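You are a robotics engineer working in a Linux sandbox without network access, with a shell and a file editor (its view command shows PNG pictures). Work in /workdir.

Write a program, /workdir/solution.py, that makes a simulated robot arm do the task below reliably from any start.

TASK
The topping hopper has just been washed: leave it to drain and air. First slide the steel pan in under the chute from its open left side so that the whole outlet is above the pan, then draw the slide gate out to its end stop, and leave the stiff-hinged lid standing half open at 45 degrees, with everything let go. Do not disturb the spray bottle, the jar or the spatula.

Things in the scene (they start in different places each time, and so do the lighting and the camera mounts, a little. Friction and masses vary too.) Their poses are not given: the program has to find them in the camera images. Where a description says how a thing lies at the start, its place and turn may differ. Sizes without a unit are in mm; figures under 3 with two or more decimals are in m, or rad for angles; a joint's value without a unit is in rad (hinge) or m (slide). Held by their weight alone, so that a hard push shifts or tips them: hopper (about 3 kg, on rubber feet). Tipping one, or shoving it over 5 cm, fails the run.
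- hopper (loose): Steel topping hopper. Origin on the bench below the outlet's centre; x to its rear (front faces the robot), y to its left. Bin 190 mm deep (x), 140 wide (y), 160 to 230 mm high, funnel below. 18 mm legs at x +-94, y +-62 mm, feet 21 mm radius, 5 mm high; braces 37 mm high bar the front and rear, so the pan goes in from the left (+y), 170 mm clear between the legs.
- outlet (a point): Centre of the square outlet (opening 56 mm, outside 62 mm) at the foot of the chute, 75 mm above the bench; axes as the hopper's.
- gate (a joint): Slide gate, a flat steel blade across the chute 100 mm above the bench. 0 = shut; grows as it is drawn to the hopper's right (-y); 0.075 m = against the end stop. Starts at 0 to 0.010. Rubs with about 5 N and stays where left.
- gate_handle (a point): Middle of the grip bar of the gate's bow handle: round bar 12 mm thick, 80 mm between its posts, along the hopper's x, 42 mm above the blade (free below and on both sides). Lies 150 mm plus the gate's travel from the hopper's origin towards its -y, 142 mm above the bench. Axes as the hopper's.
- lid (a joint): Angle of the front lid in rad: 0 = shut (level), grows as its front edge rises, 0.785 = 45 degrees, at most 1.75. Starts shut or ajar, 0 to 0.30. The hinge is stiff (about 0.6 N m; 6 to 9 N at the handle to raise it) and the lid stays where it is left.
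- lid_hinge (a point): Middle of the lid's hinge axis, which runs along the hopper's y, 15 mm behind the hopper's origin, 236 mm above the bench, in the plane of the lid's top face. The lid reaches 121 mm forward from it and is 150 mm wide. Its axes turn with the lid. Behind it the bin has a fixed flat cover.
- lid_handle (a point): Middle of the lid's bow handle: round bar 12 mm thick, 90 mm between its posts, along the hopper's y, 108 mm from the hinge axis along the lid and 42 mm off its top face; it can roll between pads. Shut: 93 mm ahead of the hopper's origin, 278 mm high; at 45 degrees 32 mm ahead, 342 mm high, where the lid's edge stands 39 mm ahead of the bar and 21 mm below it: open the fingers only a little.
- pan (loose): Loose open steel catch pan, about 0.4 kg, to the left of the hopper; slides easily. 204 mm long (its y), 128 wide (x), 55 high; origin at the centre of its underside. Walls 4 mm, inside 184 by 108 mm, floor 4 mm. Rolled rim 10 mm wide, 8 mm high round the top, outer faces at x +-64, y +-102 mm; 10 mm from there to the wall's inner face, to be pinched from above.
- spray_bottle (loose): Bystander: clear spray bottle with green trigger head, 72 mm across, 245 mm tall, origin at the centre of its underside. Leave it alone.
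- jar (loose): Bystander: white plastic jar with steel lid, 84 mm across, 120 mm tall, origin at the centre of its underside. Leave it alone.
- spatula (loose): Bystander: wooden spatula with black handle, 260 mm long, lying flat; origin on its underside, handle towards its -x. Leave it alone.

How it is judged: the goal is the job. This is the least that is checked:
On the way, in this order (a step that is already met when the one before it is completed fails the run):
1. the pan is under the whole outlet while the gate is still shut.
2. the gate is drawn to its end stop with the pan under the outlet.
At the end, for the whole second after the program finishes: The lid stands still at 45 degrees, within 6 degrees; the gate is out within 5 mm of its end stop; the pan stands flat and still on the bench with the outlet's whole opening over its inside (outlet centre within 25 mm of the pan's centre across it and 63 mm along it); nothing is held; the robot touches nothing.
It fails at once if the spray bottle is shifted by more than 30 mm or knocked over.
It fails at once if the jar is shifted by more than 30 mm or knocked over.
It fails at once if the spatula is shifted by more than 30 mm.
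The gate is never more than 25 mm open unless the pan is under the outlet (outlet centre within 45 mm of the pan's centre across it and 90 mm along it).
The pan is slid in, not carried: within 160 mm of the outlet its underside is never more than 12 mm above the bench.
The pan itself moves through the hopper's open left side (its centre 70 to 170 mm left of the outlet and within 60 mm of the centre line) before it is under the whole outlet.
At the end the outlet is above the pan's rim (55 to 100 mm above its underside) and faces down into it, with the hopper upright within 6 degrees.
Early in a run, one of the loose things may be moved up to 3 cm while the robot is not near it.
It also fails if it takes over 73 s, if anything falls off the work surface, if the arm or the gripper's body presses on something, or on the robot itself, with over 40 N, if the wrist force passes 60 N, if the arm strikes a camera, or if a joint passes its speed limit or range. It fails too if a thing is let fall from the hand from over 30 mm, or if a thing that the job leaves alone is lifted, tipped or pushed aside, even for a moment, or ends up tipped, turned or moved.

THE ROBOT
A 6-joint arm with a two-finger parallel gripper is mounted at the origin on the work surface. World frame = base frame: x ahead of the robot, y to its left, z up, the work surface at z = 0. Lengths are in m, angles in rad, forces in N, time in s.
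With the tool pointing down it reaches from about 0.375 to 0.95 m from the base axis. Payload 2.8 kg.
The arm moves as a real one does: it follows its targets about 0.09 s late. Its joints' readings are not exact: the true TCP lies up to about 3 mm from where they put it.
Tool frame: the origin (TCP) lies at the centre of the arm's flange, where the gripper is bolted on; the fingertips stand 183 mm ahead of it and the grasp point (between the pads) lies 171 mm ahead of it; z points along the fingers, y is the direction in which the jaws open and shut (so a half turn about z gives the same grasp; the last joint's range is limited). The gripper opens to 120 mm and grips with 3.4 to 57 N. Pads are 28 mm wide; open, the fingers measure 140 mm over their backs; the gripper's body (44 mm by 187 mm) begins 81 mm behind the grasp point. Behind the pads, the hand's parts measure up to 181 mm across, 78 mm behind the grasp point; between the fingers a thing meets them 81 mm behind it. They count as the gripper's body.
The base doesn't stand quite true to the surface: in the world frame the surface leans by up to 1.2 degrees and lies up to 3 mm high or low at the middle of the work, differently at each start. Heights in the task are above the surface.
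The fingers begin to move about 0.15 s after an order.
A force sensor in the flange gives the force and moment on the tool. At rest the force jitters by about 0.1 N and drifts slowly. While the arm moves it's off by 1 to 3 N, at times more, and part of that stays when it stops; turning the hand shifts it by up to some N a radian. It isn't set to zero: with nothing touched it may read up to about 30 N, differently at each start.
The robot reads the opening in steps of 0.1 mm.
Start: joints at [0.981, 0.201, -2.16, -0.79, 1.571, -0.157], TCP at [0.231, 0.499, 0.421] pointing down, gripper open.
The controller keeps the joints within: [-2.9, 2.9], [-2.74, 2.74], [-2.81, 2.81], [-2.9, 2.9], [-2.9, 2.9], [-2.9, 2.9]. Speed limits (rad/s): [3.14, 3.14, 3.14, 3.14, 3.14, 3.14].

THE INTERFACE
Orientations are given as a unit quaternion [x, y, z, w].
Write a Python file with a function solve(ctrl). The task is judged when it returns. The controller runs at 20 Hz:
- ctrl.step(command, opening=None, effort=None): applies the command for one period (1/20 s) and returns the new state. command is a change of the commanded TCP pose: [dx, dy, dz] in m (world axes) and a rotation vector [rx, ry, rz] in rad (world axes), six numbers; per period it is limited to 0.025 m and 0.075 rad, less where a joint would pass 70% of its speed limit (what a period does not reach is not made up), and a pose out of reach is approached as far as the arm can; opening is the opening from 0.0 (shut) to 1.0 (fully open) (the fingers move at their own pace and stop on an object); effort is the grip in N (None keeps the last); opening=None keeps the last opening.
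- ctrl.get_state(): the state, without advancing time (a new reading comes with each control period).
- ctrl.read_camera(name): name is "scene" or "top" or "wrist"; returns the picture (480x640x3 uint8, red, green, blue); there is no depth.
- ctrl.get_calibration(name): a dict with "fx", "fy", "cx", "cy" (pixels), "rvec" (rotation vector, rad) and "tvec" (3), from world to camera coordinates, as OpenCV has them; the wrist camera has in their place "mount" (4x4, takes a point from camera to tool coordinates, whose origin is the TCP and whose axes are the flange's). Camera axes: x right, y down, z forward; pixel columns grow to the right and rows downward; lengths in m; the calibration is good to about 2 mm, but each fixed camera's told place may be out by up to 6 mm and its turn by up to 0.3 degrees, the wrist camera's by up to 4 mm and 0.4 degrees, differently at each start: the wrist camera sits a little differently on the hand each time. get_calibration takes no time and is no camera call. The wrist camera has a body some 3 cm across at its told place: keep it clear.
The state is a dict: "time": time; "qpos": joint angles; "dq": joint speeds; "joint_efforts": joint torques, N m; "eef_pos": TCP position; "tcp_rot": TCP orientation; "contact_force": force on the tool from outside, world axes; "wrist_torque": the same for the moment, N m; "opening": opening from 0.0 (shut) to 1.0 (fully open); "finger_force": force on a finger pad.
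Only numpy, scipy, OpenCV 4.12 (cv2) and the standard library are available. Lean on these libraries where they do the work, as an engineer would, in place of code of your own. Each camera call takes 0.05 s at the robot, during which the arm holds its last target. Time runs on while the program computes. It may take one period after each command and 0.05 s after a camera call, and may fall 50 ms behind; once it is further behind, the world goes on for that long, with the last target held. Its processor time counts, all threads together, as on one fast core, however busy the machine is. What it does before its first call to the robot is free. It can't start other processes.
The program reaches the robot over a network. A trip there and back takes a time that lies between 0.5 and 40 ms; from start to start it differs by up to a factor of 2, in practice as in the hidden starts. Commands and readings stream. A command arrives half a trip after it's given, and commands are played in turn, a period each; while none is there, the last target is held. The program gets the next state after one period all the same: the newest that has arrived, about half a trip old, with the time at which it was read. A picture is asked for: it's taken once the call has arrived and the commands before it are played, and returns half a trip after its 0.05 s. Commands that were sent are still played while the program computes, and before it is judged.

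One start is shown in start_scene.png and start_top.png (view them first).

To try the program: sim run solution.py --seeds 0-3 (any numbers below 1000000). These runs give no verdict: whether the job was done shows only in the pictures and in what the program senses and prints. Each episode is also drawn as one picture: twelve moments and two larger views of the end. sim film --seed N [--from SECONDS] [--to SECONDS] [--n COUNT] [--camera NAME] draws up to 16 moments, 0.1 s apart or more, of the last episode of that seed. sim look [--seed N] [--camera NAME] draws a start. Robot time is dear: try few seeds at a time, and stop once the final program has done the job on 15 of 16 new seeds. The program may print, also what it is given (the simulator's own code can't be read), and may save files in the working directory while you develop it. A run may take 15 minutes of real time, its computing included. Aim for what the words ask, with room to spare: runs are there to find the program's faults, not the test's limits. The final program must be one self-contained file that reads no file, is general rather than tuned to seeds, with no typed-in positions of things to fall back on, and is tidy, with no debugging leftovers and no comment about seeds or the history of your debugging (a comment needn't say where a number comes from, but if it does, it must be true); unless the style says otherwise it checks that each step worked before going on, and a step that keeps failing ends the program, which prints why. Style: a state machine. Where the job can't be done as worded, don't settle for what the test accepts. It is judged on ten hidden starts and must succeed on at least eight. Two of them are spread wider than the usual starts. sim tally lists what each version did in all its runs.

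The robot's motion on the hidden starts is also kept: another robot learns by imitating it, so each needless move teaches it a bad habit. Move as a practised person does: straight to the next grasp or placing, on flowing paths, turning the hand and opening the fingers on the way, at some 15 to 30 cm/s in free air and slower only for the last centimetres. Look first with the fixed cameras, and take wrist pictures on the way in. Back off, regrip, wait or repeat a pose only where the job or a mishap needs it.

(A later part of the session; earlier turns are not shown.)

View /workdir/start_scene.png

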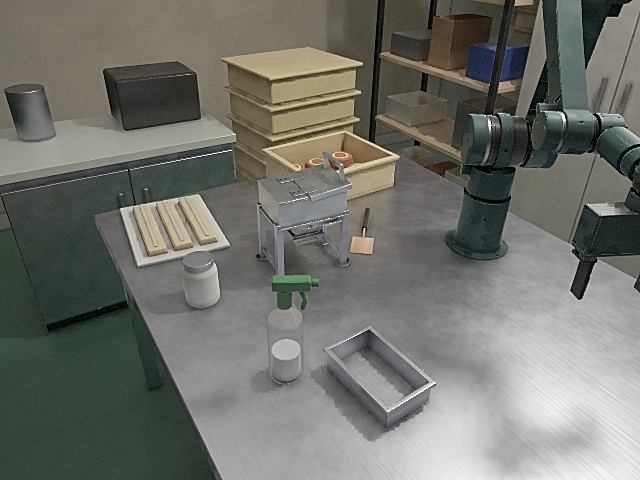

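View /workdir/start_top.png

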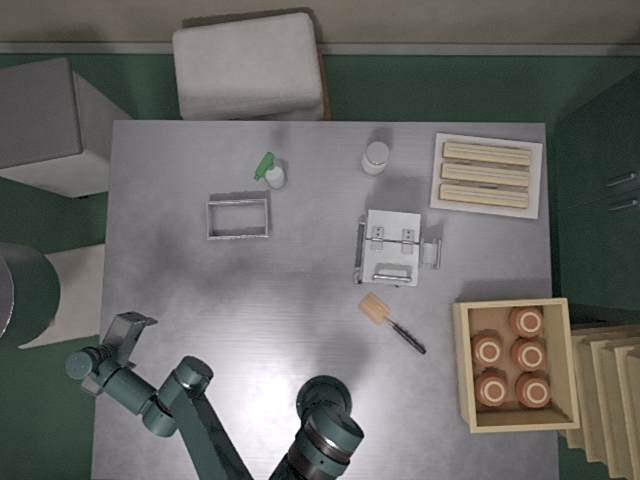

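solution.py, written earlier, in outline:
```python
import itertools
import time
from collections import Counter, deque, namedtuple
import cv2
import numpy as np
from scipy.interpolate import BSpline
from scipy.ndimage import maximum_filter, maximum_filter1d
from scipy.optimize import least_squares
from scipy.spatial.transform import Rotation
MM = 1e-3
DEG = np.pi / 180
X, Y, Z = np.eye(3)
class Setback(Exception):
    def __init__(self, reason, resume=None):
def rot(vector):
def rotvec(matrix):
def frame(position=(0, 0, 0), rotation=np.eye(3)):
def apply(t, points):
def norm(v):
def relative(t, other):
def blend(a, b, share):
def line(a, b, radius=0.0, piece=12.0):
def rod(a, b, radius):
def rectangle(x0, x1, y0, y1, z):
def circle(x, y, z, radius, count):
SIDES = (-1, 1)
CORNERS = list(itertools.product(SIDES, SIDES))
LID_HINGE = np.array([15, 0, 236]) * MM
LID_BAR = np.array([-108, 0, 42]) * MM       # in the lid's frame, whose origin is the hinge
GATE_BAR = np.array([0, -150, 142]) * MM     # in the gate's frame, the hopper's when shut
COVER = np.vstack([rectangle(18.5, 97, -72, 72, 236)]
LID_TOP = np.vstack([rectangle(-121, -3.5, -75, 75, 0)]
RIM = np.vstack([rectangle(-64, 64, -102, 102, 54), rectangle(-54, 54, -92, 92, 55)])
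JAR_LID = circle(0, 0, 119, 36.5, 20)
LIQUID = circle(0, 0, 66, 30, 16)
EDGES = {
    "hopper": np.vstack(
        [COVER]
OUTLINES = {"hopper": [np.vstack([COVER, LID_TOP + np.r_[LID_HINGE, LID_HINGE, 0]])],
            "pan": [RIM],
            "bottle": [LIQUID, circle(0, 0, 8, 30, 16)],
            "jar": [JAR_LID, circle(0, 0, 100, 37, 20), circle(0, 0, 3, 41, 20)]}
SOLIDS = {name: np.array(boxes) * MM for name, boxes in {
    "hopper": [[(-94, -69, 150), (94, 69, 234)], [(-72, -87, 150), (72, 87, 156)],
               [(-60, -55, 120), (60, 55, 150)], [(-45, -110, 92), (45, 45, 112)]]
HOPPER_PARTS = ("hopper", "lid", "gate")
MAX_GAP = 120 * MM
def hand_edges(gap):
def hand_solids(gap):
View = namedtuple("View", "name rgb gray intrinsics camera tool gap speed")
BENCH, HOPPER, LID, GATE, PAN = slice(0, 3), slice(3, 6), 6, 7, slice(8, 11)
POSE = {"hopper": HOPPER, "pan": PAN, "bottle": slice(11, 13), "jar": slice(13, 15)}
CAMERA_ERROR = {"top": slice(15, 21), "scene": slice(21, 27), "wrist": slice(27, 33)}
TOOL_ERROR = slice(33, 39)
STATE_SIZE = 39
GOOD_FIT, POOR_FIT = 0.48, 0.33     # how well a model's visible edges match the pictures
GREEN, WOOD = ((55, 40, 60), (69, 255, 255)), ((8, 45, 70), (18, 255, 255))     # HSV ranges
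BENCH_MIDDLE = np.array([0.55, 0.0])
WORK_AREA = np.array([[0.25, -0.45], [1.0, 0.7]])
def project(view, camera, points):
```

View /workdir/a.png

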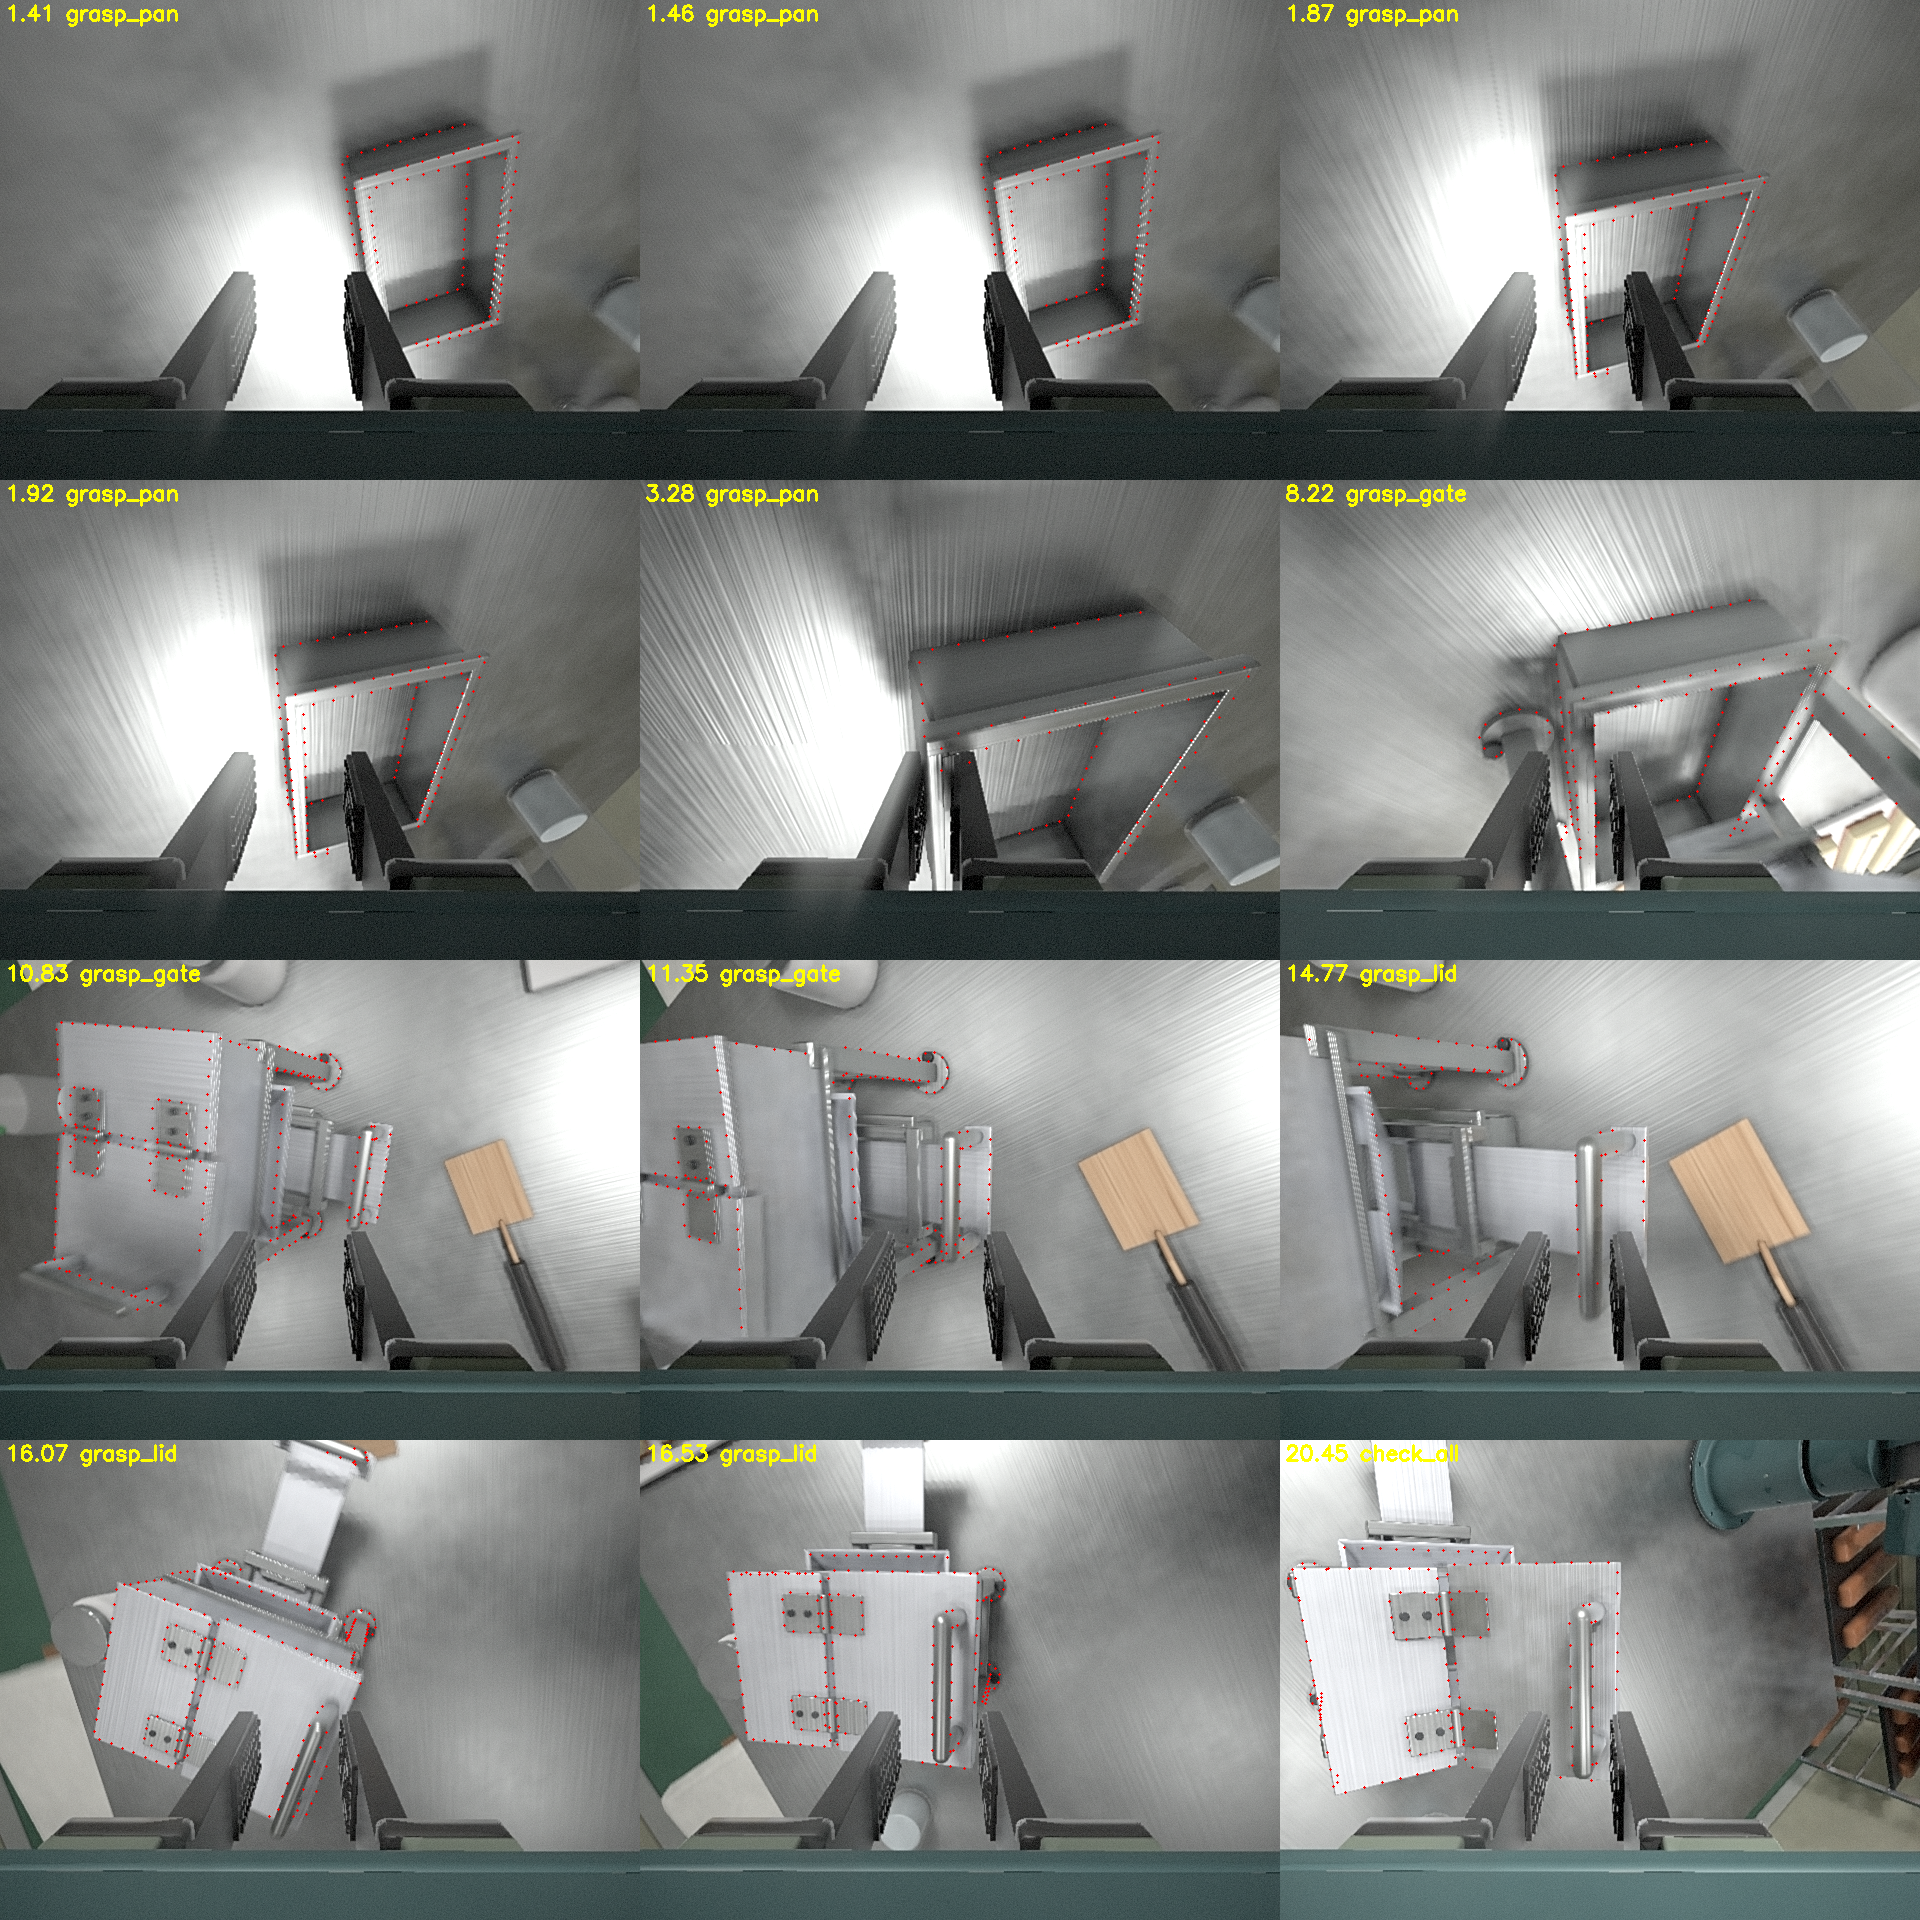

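```bash
cd /workdir; cat > tm.py <<'E'
import subprocess,re,sys,pickle
from solution import *
for s,what,t0,t1 in((0,'hopper',2.5,7),(19,'pan',0,3),(2,'pan',0,3),(7,'pan',0,3)):
    o=subprocess.run(f'sim film --seed {s} --from {t0} --to {t1} --n 16 --camera scene',shell=True,capture_output=True,text=True).stdout
    im=cv2.imread(o.split()[-1],0).astype(np.float32);fr=[im[i*225:i*225+225,j*300:j*300+300] for i in range(4) for j in range(4)]
    log,pics,fits=pickle.load(open(f'data/r{s:03d}.pkl','rb'));w=World();w.x=fits[3]['x'];v=View(*pics[1])
    c=project(v,w.camera(v),apply(w.frame(what),np.array([.03,0,.22]) if what=='hopper' else np.array([.04,-.03,.04])))*300/640;c=c.astype(int)
    T=fr[0][c[1]-14:c[1]+14,c[0]-14:c[0]+14];r=[]
    for f in fr:
        m=cv2.matchTemplate(cv2.resize(f[c[1]-24:c[1]+24,c[0]-24:c[0]+24],None,fx=8,fy=8,interpolation=cv2.INTER_CUBIC),cv2.resize(T,None,fx=8,fy=8,interpolation=cv2.INTER_CUBIC),cv2.TM_CCOEFF_NORMED)
        r.append(tuple(((np.array(cv2.minMaxLoc(m)[3])-80)/8).round(1).tolist()))
    print(s,what,list(zip(np.linspace(t0,t1,16).round(1).tolist(),r)))
T=[]
for s in(0,14,7,19):
    log,pics,fits=pickle.load(open(f'data/r{s:03d}.pkl','rb'));f=[f for f in fits if f['name']=='grasp_pan' and 'pan' in f['r']][-1];v=View(*pics[f['views'][0]]);v=v._replace(gray=v.rgb[...,0]);w=World();w.x=f['x'];w.placed={'pan'}
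    im=cv2.resize(cv2.convertScaleAbs(v.rgb[...,::-1],alpha=1.3),None,fx=2.4,fy=2.4,interpolation=cv2.INTER_CUBIC)
    for q in project(v,w.part_to_camera(v,'pan',w.x),w.visible_edges(v,'pan')).mean(1): cv2.circle(im,tuple(np.rint(q*2.4+.7).astype(int)),2,(0,0,255),-1)
    T.append(im[250:1000,576:])
cv2.imwrite('a.png',np.vstack([np.hstack(T[:2]),np.hstack(T[2:])]))
E
python3 tm.py
```

View /workdir/a.png

```text
0 hopper [(2.5, (0.0, 0.0)), (2.8, (0.0, 0.0)), (3.1, (0.0, 0.0)), (3.4, (0.8, 0.9)), (3.7, (0.8, 0.9)), (4.0, (0.8, 0.9)), (4.3, (0.8, 0.9)), (4.6, (0.8, 0.9)), (4.9, (0.8, 0.9)), (5.2, (0.8, 0.9)), (5.5, (0.8, 0.9)), (5.8, (0.8, 0.9)), (6.1, (0.8, 0.9)), (6.4, (0.8, 0.9)), (6.7, (0.8, 0.9)), (7.0, (0.8, 0.9))]
19 pan [(0.0, (0.0, 0.0)), (0.2, (0.0, 0.0)), (0.4, (0.0, 0.0)), (0.6, (0.0, 0.0)), (0.8, (0.0, 0.0)), (1.0, (0.0, 0.0)), (1.2, (5.0, -2.2)), (1.4, (5.0, -2.2)), (1.6, (5.0, -2.2)), (1.8, (5.0, -2.2)), (2.0, (5.0, -2.2)), (2.2, (5.0, -2.2)), (2.4, (5.0, -2.2)), (2.6, (5.0, -2.2)), (2.8, (5.0, -2.2)), (3.0, (5.0, -2.2))]
2 pan [(0.0, (0.0, 0.0)), (0.2, (0.0, 0.0)), (0.4, (0.0, 0.0)), (0.6, (0.0, 0.0)), (0.8, (0.0, 0.0)), (1.0, (0.0, 0.0)), (1.2, (0.0, 0.0)), (1.4, (2.0, 4.0)), (1.6, (2.0, 4.0)), (1.8, (2.0, 4.0)), (2.0, (2.0, 4.0)), (2.2, (2.0, 4.0)), (2.4, (2.0, 4.0)), (2.6, (2.0, 4.0)), (2.8, (2.0, 4.0)), (3.0, (2.0, 4.0))]
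7 pan [(0.0, (0.0, 0.0)), (0.2, (0.0, 0.0)), (0.4, (0.0, 0.0)), (0.6, (0.0, 0.0)), (0.8, (0.0, 0.0)), (1.0, (0.0, 0.0)), (1.2, (0.0, 0.0)), (1.4, (0.0, 0.0)), (1.6, (0.0, 0.0)), (1.8, (0.0, 0.0)), (2.0, (0.0, 0.0)), (2.2, (0.0, 0.0)), (2.4, (0.0, 0.0)), (2.6, (0.0, 0.0)), (2.8, (0.0, 0.0)), (3.0, (0.0, 0.0))]
```

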